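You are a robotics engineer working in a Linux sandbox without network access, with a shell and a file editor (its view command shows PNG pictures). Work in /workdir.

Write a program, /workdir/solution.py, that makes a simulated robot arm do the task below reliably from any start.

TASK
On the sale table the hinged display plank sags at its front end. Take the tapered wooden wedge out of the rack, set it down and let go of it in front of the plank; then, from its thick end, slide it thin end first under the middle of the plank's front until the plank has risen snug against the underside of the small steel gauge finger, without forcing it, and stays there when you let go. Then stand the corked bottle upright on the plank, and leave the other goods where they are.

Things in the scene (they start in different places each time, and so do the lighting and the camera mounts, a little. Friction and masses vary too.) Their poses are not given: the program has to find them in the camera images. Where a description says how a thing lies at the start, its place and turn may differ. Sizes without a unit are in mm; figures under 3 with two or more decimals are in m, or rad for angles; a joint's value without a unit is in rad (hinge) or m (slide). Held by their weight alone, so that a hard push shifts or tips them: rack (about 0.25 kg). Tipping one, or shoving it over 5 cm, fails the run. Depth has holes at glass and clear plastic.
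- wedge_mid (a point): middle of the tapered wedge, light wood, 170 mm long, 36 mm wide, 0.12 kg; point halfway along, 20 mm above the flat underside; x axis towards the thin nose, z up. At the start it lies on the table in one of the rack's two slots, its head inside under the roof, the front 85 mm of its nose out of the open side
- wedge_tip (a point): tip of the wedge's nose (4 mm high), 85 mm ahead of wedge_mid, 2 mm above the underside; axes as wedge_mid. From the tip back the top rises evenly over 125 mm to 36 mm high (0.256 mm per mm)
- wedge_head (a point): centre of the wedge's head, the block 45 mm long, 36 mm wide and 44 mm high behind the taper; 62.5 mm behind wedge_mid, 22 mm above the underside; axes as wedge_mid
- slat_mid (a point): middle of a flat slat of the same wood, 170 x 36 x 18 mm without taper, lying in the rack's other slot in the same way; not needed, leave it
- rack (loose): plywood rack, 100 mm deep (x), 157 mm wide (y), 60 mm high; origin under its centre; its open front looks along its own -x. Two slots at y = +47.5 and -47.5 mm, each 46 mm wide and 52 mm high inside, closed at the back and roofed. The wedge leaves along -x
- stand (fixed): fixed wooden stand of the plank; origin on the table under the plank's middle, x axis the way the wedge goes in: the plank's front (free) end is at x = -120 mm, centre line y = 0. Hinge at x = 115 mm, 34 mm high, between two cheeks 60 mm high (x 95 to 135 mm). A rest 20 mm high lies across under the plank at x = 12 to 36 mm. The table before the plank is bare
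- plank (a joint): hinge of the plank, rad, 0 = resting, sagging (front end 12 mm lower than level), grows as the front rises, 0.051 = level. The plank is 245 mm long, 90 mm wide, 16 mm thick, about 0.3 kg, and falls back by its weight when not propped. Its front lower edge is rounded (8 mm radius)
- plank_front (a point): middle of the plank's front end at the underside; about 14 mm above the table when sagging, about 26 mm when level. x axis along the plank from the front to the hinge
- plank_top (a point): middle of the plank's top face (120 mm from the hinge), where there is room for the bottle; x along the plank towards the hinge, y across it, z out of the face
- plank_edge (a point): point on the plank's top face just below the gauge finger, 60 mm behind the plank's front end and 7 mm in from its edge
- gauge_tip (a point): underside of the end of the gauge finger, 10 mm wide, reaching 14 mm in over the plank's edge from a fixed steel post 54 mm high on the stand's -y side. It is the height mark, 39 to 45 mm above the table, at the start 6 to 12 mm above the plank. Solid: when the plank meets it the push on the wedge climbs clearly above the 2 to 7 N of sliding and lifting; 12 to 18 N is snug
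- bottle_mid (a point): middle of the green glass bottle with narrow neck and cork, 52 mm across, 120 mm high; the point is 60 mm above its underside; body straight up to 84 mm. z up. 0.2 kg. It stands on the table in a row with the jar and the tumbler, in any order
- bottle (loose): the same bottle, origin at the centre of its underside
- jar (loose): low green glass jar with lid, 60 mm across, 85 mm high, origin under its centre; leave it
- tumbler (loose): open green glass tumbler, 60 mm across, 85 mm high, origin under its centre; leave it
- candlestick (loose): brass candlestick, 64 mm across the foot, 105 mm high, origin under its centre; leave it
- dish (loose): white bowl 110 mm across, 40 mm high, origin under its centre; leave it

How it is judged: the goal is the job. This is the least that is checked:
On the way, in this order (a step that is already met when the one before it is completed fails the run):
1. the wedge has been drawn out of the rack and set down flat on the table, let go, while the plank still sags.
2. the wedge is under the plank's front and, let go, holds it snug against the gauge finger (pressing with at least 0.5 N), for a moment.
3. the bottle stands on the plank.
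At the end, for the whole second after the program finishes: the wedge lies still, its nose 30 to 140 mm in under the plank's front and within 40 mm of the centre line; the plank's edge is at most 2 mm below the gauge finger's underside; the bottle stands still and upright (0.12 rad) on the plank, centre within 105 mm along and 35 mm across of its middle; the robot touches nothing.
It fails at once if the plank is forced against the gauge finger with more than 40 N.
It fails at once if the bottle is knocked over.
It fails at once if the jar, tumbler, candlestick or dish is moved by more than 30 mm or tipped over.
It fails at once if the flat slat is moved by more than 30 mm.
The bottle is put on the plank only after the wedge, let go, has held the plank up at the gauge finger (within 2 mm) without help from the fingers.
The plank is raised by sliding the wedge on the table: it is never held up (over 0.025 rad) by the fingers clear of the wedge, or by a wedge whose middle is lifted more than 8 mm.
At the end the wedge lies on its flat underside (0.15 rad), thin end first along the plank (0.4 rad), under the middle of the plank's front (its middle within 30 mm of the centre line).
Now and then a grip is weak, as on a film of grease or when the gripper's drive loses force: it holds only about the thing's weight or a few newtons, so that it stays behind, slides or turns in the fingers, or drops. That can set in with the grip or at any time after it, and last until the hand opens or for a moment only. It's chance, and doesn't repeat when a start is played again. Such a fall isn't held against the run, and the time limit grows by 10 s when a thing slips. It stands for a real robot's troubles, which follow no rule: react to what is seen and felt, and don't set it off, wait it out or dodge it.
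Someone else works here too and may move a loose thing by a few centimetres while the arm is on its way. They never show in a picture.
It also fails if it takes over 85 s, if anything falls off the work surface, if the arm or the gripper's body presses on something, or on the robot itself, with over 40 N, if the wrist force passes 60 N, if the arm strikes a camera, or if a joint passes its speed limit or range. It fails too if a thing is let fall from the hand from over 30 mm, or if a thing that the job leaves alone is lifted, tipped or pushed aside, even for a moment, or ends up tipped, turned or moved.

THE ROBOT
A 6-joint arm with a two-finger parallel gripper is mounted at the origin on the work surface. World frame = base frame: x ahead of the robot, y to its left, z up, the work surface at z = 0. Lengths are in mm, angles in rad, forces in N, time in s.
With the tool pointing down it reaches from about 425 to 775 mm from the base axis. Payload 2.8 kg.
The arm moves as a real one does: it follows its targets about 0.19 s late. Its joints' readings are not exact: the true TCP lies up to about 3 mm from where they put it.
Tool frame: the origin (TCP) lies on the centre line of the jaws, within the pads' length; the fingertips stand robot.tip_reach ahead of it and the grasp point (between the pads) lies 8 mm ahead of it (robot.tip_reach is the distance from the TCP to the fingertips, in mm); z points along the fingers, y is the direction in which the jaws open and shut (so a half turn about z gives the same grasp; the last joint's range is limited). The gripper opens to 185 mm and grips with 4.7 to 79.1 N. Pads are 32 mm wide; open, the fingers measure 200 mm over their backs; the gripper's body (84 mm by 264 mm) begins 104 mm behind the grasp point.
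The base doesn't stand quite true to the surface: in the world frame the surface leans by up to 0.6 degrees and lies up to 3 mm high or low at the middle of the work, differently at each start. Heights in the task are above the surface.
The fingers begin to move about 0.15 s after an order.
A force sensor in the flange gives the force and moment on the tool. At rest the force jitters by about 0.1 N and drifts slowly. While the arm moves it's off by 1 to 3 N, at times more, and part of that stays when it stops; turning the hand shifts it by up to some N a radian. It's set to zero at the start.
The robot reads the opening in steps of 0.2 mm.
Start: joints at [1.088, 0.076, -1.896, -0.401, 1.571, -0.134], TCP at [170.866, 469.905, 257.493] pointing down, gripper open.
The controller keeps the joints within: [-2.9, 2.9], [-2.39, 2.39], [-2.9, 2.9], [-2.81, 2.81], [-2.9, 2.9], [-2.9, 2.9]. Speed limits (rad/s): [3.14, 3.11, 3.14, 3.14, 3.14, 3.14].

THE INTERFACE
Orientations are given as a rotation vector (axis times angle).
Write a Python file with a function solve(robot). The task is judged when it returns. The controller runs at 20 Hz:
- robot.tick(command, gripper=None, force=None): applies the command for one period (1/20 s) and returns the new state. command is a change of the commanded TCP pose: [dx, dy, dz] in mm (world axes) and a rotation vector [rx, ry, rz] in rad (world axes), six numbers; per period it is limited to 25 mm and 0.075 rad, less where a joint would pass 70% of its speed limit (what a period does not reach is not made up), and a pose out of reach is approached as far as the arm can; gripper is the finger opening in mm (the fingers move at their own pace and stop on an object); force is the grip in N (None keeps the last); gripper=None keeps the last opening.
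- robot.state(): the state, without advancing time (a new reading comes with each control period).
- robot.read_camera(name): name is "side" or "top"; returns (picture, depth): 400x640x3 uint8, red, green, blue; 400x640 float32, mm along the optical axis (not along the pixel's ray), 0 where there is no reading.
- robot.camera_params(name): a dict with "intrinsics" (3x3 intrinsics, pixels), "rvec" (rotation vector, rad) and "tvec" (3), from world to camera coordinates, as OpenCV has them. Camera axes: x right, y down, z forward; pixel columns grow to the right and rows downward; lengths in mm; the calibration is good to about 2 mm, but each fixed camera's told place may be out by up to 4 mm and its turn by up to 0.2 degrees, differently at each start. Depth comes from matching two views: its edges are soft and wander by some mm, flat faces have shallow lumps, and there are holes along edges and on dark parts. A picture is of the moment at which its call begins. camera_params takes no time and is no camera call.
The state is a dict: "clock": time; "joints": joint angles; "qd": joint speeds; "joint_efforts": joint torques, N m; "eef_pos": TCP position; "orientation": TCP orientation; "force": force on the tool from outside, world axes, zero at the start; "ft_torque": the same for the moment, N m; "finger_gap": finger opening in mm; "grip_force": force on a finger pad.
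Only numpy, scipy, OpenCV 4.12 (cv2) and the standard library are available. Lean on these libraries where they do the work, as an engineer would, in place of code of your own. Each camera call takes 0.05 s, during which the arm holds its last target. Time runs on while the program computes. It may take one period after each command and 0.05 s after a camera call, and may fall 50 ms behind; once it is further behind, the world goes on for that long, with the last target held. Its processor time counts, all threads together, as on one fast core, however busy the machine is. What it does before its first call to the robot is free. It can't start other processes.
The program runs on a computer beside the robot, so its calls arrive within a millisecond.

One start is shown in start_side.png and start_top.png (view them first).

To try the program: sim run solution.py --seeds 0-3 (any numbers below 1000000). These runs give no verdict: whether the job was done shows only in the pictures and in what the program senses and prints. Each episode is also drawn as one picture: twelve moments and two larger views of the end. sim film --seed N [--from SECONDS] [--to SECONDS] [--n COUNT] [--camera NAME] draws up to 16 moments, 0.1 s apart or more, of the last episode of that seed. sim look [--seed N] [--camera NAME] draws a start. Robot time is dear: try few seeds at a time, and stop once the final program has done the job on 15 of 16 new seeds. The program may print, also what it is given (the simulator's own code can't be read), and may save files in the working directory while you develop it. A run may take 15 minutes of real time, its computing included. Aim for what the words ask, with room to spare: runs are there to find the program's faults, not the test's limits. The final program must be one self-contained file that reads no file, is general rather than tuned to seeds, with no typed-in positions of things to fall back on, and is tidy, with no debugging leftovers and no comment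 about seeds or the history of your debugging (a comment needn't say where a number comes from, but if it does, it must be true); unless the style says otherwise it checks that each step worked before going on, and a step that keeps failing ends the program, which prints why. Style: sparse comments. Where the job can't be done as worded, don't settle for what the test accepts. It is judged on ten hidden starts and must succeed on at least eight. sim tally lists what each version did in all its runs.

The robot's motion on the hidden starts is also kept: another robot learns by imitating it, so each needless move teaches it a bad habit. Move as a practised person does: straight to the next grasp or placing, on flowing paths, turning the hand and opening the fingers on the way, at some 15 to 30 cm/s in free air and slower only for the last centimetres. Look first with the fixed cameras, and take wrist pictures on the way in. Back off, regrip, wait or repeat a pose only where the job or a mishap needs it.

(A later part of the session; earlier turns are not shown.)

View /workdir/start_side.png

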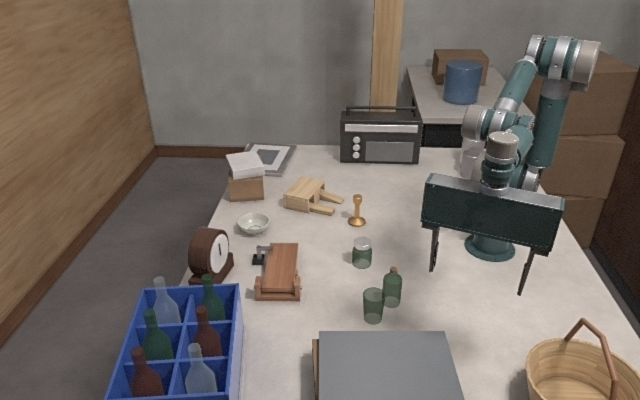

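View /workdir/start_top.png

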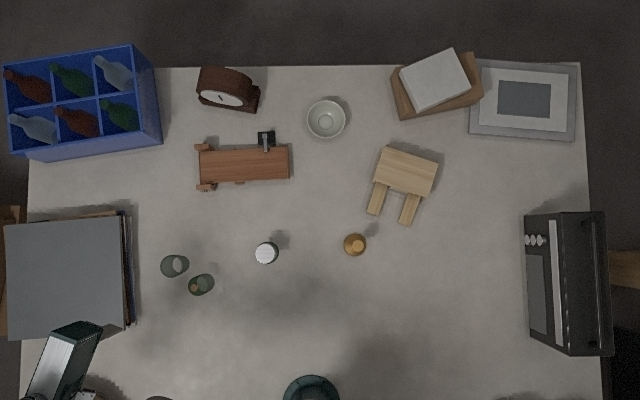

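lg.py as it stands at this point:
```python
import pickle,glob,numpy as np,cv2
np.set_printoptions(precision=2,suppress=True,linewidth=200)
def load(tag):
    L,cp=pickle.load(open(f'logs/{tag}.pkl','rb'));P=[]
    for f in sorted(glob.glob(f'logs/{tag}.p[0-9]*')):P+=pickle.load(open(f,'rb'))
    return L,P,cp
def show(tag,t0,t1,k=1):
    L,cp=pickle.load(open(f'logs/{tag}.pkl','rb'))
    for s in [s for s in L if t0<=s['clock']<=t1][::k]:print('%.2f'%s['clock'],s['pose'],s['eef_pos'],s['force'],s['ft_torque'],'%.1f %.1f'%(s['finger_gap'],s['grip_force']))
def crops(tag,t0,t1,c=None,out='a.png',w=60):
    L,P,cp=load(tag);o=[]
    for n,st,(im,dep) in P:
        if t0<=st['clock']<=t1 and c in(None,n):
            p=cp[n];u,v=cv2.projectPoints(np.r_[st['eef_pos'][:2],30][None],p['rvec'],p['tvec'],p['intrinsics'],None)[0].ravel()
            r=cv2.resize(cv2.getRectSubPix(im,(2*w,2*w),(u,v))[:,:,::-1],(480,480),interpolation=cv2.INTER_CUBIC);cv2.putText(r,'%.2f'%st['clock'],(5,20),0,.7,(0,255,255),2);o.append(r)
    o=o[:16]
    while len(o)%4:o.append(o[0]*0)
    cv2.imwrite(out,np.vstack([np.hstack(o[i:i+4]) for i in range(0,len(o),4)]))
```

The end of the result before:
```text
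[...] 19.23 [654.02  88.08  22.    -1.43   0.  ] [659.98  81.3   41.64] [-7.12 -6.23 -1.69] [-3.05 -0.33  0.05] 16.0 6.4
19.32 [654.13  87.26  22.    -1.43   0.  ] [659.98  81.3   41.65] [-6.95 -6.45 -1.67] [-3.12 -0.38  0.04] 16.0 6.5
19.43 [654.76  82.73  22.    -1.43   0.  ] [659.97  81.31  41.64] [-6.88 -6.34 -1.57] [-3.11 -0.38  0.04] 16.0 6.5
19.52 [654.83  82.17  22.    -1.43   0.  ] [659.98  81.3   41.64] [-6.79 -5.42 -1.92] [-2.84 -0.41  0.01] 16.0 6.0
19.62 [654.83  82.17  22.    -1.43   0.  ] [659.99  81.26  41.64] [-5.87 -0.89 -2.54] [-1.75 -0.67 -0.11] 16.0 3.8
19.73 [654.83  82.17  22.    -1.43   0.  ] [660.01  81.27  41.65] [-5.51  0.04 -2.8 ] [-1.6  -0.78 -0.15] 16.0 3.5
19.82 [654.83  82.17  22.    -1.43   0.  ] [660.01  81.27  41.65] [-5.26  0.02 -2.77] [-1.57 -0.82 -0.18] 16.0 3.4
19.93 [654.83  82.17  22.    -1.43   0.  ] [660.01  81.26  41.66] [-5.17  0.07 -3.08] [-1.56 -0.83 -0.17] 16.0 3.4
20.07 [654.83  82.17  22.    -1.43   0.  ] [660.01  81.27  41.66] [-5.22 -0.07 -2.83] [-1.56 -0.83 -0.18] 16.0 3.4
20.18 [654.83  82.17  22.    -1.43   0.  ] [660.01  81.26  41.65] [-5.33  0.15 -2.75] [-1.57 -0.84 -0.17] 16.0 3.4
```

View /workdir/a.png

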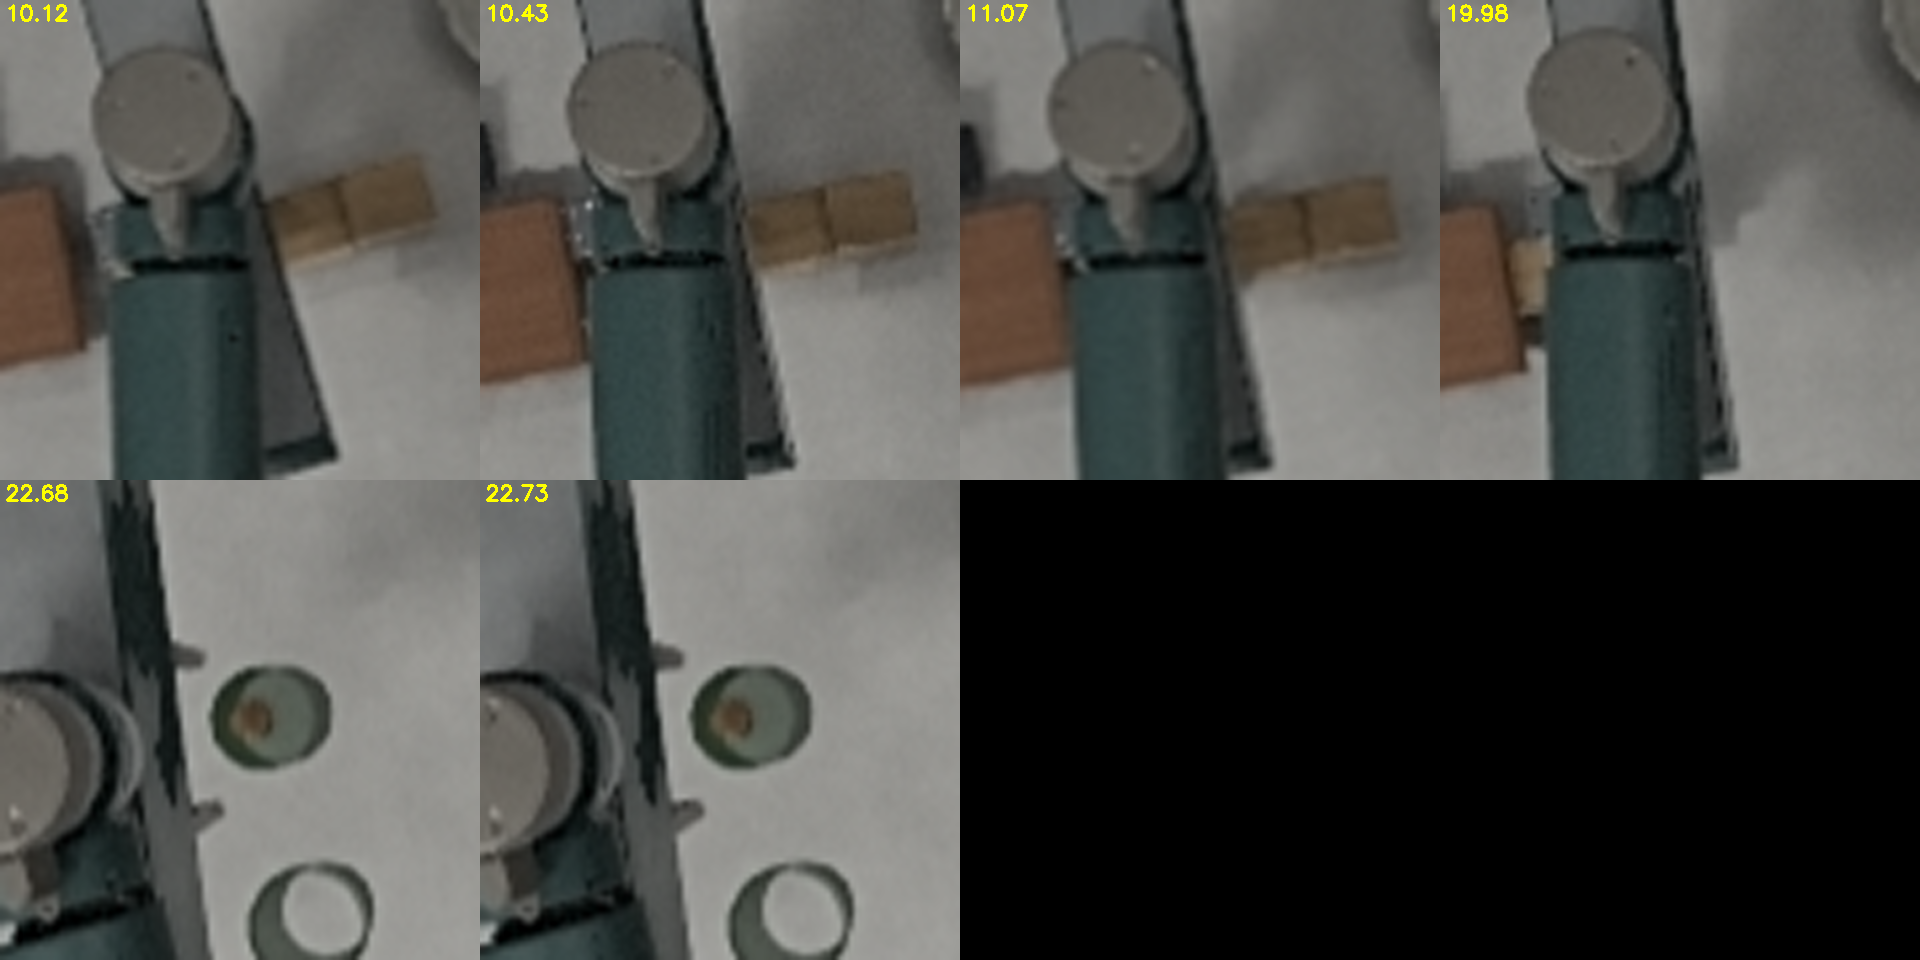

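```bash
cd /workdir; python3 -c "
from lg import *
show('613_285',0,12,4);print();show('613_285',24,31,3)"
```

```text
0.25 [171.04 468.79 231.61   1.22   0.  ] [170.65 469.5  256.71] [-0.04  0.03 -0.23] [-0. -0. -0.] 184.6 0.0
0.50 [179.67 454.34 228.34   1.18   0.  ] [174.27 466.49 257.49] [0.07 0.79 0.7 ] [-0.   -0.02  0.01] 164.3 0.0
0.70 [199.67 420.43 220.65   1.08   0.  ] [183.54 449.98 253.1 ] [-0.75  0.94 -0.62] [0.06 0.03 0.01] 126.9 0.0
0.95 [224.84 376.63 210.7    0.97   0.  ] [205.41 413.29 244.72] [-1.1   0.86  0.26] [0.06 0.02 0.  ] 80.0 0.0
1.20 [249.6  331.78 200.51   0.86   0.  ] [231.08 367.88 233.85] [-1.77  0.34  0.08] [0.04 0.   0.01] 60.2 0.0
1.45 [273.79 285.63 190.01   0.76   0.  ] [255.45 320.24 221.08] [-1.52  0.02 -0.58] [-0.02  0.01  0.02] 60.0 0.0
1.70 [297.44 238.29 179.18   0.67   0.  ] [279.46 271.12 209.37] [-2.59 -2.19 -0.53] [-0.13 -0.06  0.  ] 60.0 0.0
1.90 [320.76 190.05 168.     0.58   0.  ] [298.12 233.57 200.87] [-2.8  -0.08  0.87] [ 0.01  0.01 -0.  ] 60.0 0.0
2.15 [343.95 141.19 156.47   0.51   0.  ] [322.21 184.2  190.35] [-3.77  0.84  0.1 ] [0.03 0.02 0.01] 60.0 0.0
2.40 [366.87  91.8  144.49   0.44   0.  ] [346.64 133.06 178.2 ] [-4.2  -0.47  0.86] [0.03 0.03 0.02] 60.0 0.0
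2.65 [388.34  41.6  131.85   0.37   0.  ] [372.2   80.29 164.8 ] [-4.31 -0.31  0.35] [-0.02  0.02 -0.01] 60.0 0.0
2.90 [407.08  -9.66 118.3    0.31   0.  ] [392.06  26.81 148.13] [-4.87 -1.49 -0.64] [-0.15 -0.04 -0.01] 60.0 0.0
3.10 [421.99 -62.   103.69   0.25   0.  ] [407.3  -14.24 137.51] [-5.15  0.03  0.12] [ 0.02  0.01 -0.02] 60.0 0.0
3.35 [ 433.9  -114.99   86.99    0.2     0.  ] [422.92 -68.17 121.95] [-6.17 -0.4   0.06] [ 0.03  0.01 -0.02] 60.0 0.0
3.60 [ 445.3  -167.57   66.33    0.17    0.  ] [ 435.46 -123.53  103.53] [-5.81  0.21 -0.74] [ 0.03  0.04 -0.01] 60.0 0.0
3.85 [ 456.86 -212.62   43.3     0.18    0.  ] [ 449.75 -179.34   80.67] [-5.28 -0.29 -0.6 ] [-0.06 -0.   -0.02] 60.0 0.0
4.10 [ 463.51 -233.74   28.81    0.2     0.  ] [ 461.85 -218.92   59.12] [-5.49 -1.3  -0.76] [-0.14 -0.03 -0.  ] 60.0 0.0
4.30 [ 463.81 -234.62   10.94    0.2     0.  ] [ 468.11 -233.13   47.62] [-5.07 -0.71  1.03] [-0.08 -0.03 -0.01] 60.0 0.0
4.55 [ 463.81 -234.62    4.5     0.2     0.  ] [ 468.6  -235.75   30.24] [-5.03 -0.54  0.36] [-0.03 -0.   -0.01] 60.0 0.0
4.88 [ 463.81 -234.62    4.5     0.2     0.  ] [ 469.24 -236.63   25.34] [-5.42 -0.38  0.64] [-0.02  0.   -0.02] 44.0 0.0
5.12 [ 460.68 -235.27    5.55    0.2     0.  ] [ 469.26 -236.94   25.34] [-5.16 -0.18  0.52] [ 0.07 -0.02 -0.02] 35.9 44.5
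5.33 [ 440.91 -239.37    7.5     0.2     0.  ] [ 464.09 -239.41   26.01] [-4.65 -0.55 -1.02] [-0.03 -0.03 -0.01] 35.9 44.5
5.58 [ 419.37 -243.85    7.5     0.2     0.  ] [ 442.78 -242.82   27.98] [-4.23 -0.59 -1.18] [-0.04  0.02 -0.02] 35.9 44.5
5.83 [ 397.83 -248.33    7.5     0.2     0.  ] [ 419.89 -247.29   28.32] [-4.82 -0.62 -1.39] [-0.03  0.03 -0.02] 35.9 44.5
6.08 [ 376.41 -252.72    7.51    0.21    0.  ] [ 396.84 -251.73   28.43] [-4.86 -0.74 -0.97] [-0.02  0.08 -0.01] 35.9 44.5
6.33 [ 366.28 -247.55    9.07    0.29    0.  ] [ 378.25 -253.6    29.05] [-5.72 -0.77 -1.73] [-0.06  0.13 -0.01] 35.9 44.5
6.53 [ 364.09 -231.05   13.97    0.47    0.  ] [ 370.33 -248.04   31.15] [-4.63 -2.23 -1.48] [-0.13  0.11 -0.02] 35.9 44.5
6.78 [ 387.25 -205.78   21.06    0.59    0.  ] [ 372.43 -231.9    37.52] [-4.53 -2.55 -0.58] [-0.22  0.04 -0.01] 35.9 44.5
7.03 [ 423.37 -179.9    25.78    0.56    0.  ] [ 397.46 -203.77   42.73] [-4.5  -1.64 -1.15] [-0.08  0.11 -0.  ] 35.9 44.5
7.28 [ 455.45 -157.41   27.58    0.45    0.  ] [ 435.56 -178.99   49.24] [-3.41 -2.03 -1.07] [-0.05  0.01 -0.  ] 35.9 44.5
7.53 [ 482.9  -136.16   27.71    0.32    0.  ] [ 467.9  -155.74   50.37] [-4.23 -0.92 -1.42] [ 0.01 -0.05 -0.02] 35.9 44.5
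7.72 [ 506.29 -114.87   26.63    0.18    0.  ] [ 488.85 -138.85   49.95] [-5.07 -1.54 -0.94] [-0.06  0.07 -0.01] 35.9 44.5
7.97 [525.97 -92.97  24.61   0.02   0.  ] [ 512.57 -117.04   48.58] [-5.88 -0.78 -0.8 ] [-0.05  0.09 -0.03] 35.9 44.5
8.22 [542.93 -70.68  22.14  -0.13   0.  ] [532.9  -94.27  46.3 ] [-7.24 -0.35 -1.43] [-0.04  0.09 -0.03] 35.9 44.5
8.47 [558.11 -48.22  19.67  -0.3    0.  ] [550.75 -70.71  43.61] [-7.15  0.36 -1.65] [-0.01  0.05 -0.06] 35.9 44.5
8.72 [572.27 -25.74  17.55  -0.46   0.  ] [566.7  -47.02  41.01] [-7.59  1.63 -1.64] [ 0.08  0.02 -0.07] 35.9 44.5
8.93 [586.05  -3.34  16.12  -0.62   0.  ] [577.86 -29.24  39.29] [-9.3   1.58 -1.75] [ 0.    0.09 -0.08] 35.9 44.5
9.18 [599.93  18.91  15.58  -0.79   0.  ] [592.24  -6.24  37.84] [-8.89  2.37 -1.3 ] [ 0.    0.09 -0.1 ] 35.9 44.5
9.43 [613.91  41.02  15.48  -0.95   0.  ] [607.11  16.87  37.37] [-9.59  3.34 -1.42] [ 0.02  0.1  -0.1 ] 35.9 44.5
9.68 [627.9   63.05  15.14  -1.12   0.  ] [622.41  40.3   37.26] [-8.73  4.46 -1.42] [ 0.05  0.05 -0.11] 35.9 44.5
9.93 [641.46  84.62  13.66  -1.28   0.  ] [637.42  63.49  36.46] [-8.98  6.07 -1.39] [ 0.13  0.   -0.15] 35.9 44.5
10.12 [649.03  96.91  11.43  -1.37   0.  ] [647.23  79.1   34.99] [-8.63  6.23 -0.63] [ 0.09  0.04 -0.16] 35.9 44.5
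10.38 [649.83  98.23   6.97  -1.38   0.  ] [653.92  90.52  32.11] [-8.53  6.58 -0.83] [ 0.07  0.04 -0.16] 35.9 44.5
10.62 [649.85  98.27   5.5   -1.38   0.  ] [654.07  94.66  25.56] [-8.2   6.65 -1.58] [ 0.07  0.04 -0.15] 35.9 44.5
10.82 [649.85  98.27   5.5   -1.38   0.  ] [654.35  95.7   24.7 ] [-8.64  6.87 -0.95] [ 0.06  0.03 -0.14] 35.9 44.5
11.03 [649.85  98.27   5.5   -1.38   0.  ] [655.25  96.    25.36] [-8.46  6.86  0.28] [ 0.01  0.03 -0.15] 47.6 0.0
11.28 [651.02  91.     6.44  -1.38   0.  ] [655.38  96.03  25.46] [-8.61  6.87  0.04] [ 0.01  0.03 -0.15] 59.9 0.0
11.47 [656.03  59.73  10.5   -1.4    0.  ] [657.47  87.2   26.13] [-8.36  8.04 -0.15] [ 0.11  0.02 -0.15] 60.0 0.0
11.68 [662.28  20.72  15.55  -1.41   0.  ] [661.97  53.5   28.35] [-9.02  6.96 -0.66] [ 0.03  0.02 -0.15] 60.0 0.0
11.88 [668.04 -15.19  20.2   -1.43   0.  ] [668.85  14.08  35.01] [-9.04  7.42  0.53] [-0.02  0.02 -0.16] 60.0 0.0

24.02 [418.56 162.82  81.07  -1.43   0.  ] [422.68 173.51 122.24] [-8.28  7.11 -1.19] [-0.05  0.03 -0.16] 83.9 0.0
24.18 [418.59 162.65  65.32  -1.43   0.  ] [424.11 167.35 106.  ] [-8.5   7.02  1.77] [-0.04  0.01 -0.16] 83.9 0.0
24.38 [418.59 162.65  59.03  -1.43   0.  ] [423.55 164.93  88.08] [-8.5   7.26 -0.25] [ 0.    0.05 -0.16] 83.9 0.0
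24.57 [418.59 162.65  58.    -1.43   0.  ] [423.57 163.56  81.46] [-8.51  7.05  0.02] [-0.    0.03 -0.15] 83.9 0.0
24.73 [418.59 162.65  58.    -1.43   0.  ] [423.57 162.81  80.18] [-8.2   7.5   0.54] [-0.    0.01 -0.16] 80.0 0.0
24.88 [418.59 162.65  58.    -1.43   0.  ] [423.59 162.47  79.95] [-8.57  7.55 -0.03] [ 0.02  0.05 -0.16] 54.5 0.0
25.02 [418.59 162.65  58.91  -1.43   0.  ] [423.71 162.41  79.95] [-8.91  7.55  2.81] [ 0.    0.29 -0.16] 51.4 14.0
25.18 [419.35 163.22  69.31  -1.43   0.  ] [423.14 162.23  79.96] [-6.48  7.8   2.26] [ 0.08 -0.32 -0.17] 51.4 14.0
25.32 [431.05 171.95  77.37  -1.42   0.  ] [420.99 161.6   84.76] [-9.36  6.89 -2.07] [-0.02  0.15 -0.16] 51.4 14.0
25.48 [454.77 189.52  86.84  -1.4    0.  ] [432.79 167.69  94.5 ] [-9.73  6.12 -3.37] [-0.09  0.15 -0.15] 51.4 14.0
25.62 [480.99 208.53  98.41  -1.39   0.  ] [454.68 182.56 106.02] [-8.73  6.34 -2.28] [-0.02  0.05 -0.16] 51.4 14.0
25.77 [507.39 226.66 111.22  -1.39   0.  ] [480.06 200.49 116.83] [-9.45  7.3  -2.23] [ 0.02  0.03 -0.17] 51.4 14.0
25.93 [534.9  243.99 122.63  -1.39   0.  ] [506.51 218.49 128.98] [-8.37  7.11 -1.76] [ 0.02  0.05 -0.16] 51.4 14.0
26.07 [564.35 260.6  128.56  -1.4    0.  ] [534.23 235.91 140.41] [-8.1   6.75 -1.46] [ 0.02  0.04 -0.16] 51.4 14.0
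26.23 [593.3  275.56 128.02  -1.42   0.  ] [563.58 252.58 147.44] [-8.25  6.84 -1.59] [ 0.03  0.04 -0.16] 51.4 14.0
26.38 [610.77 284.37 125.02  -1.43   0.  ] [591.88 267.37 148.29] [-8.41  7.34 -2.19] [ 0.07 -0.06 -0.17] 51.4 14.0
26.52 [613.6  285.8  118.66  -1.43   0.  ] [610.83 276.95 145.35] [-7.86  7.17 -1.69] [ 0.08 -0.09 -0.15] 51.4 14.0
26.68 [613.62 285.81 110.42  -1.43   0.  ] [616.53 280.76 139.19] [-8.21  6.91 -0.9 ] [ 0.03 -0.04 -0.16] 51.4 14.0
26.82 [613.62 285.81 103.56  -1.43   0.  ] [617.89 283.21 132.  ] [-9.03  7.05 -1.45] [ 0.02  0.02 -0.16] 51.4 14.0
26.98 [613.62 285.81 103.12  -1.43   0.  ] [619.79 284.96 127.38] [-8.65  7.28 -1.64] [ 0.03  0.01 -0.16] 51.4 14.0
27.12 [613.62 285.81 103.12  -1.43   0.  ] [618.86 285.06 124.17] [-8.53  6.78 -1.65] [ 0.01  0.05 -0.16] 51.4 14.0
27.27 [613.62 285.81 103.12  -1.43   0.  ] [618.77 285.15 123.76] [-8.19  7.02 -1.59] [ 0.01  0.03 -0.16] 51.4 14.0
27.43 [613.62 285.81 103.12  -1.43   0.  ] [618.62 285.1  123.43] [-8.31  7.05 -1.56] [ 0.01  0.03 -0.15] 51.4 14.0
27.57 [613.62 285.81 102.23  -1.43   0.  ] [618.56 285.08 123.13] [-8.35  7.05 -1.54] [ 0.01  0.03 -0.16] 51.4 14.0
27.73 [613.62 285.81 101.35  -1.43   0.  ] [618.5  285.07 122.35] [-8.37  7.08 -1.63] [ 0.01  0.02 -0.16] 51.4 14.0
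27.88 [613.62 285.81 100.46  -1.43   0.  ] [618.57 285.23 121.64] [-8.89  7.21  0.33] [-0.01  0.14 -0.16] 51.4 14.0
28.02 [613.62 285.81 102.47  -1.43   0.  ] [618.9  285.36 121.56] [-9.39  7.37  3.3 ] [-0.06  0.37 -0.18] 51.4 14.0
28.18 [613.62 285.81 102.47  -1.43   0.  ] [618.86 285.32 121.47] [-8.46  6.93 -0.11] [-0.01  0.06 -0.16] 55.6 0.0
28.32 [613.62 285.81 102.47  -1.43   0.  ] [618.52 285.21 121.2 ] [-8.2   7.02  0.23] [ 0.    0.04 -0.17] 79.5 0.0
28.48 [613.62 285.81 109.93  -1.43   0.  ] [617.63 284.91 120.47] [-7.61  6.92  0.58] [-0.01 -0.01 -0.15] 83.8 0.0
28.62 [613.62 285.81 132.01  -1.43   0.  ] [615.39 284.26 124.64] [-8.83  6.78 -2.01] [ 0.01  0.04 -0.16] 83.9 0.0
28.77 [613.62 285.81 160.64  -1.43   0.  ] [616.85 284.76 146.27] [-8.09  7.01 -0.1 ] [ 0.02  0.02 -0.15] 83.9 0.0
28.93 [613.62 285.81 175.59  -1.43   0.  ] [618.04 285.18 173.14] [-8.85  7.16  0.64] [ 0.02  0.01 -0.15] 83.9 0.0
29.07 [613.62 285.81 177.62  -1.43   0.  ] [618.55 285.35 190.82] [-8.29  7.03  0.69] [ 0.02  0.03 -0.16] 83.9 0.0
29.23 [613.62 285.81 177.62  -1.43   0.  ] [618.17 285.22 195.58] [-8.73  7.48 -0.25] [ 0.01  0.03 -0.16] 83.9 0.0
```

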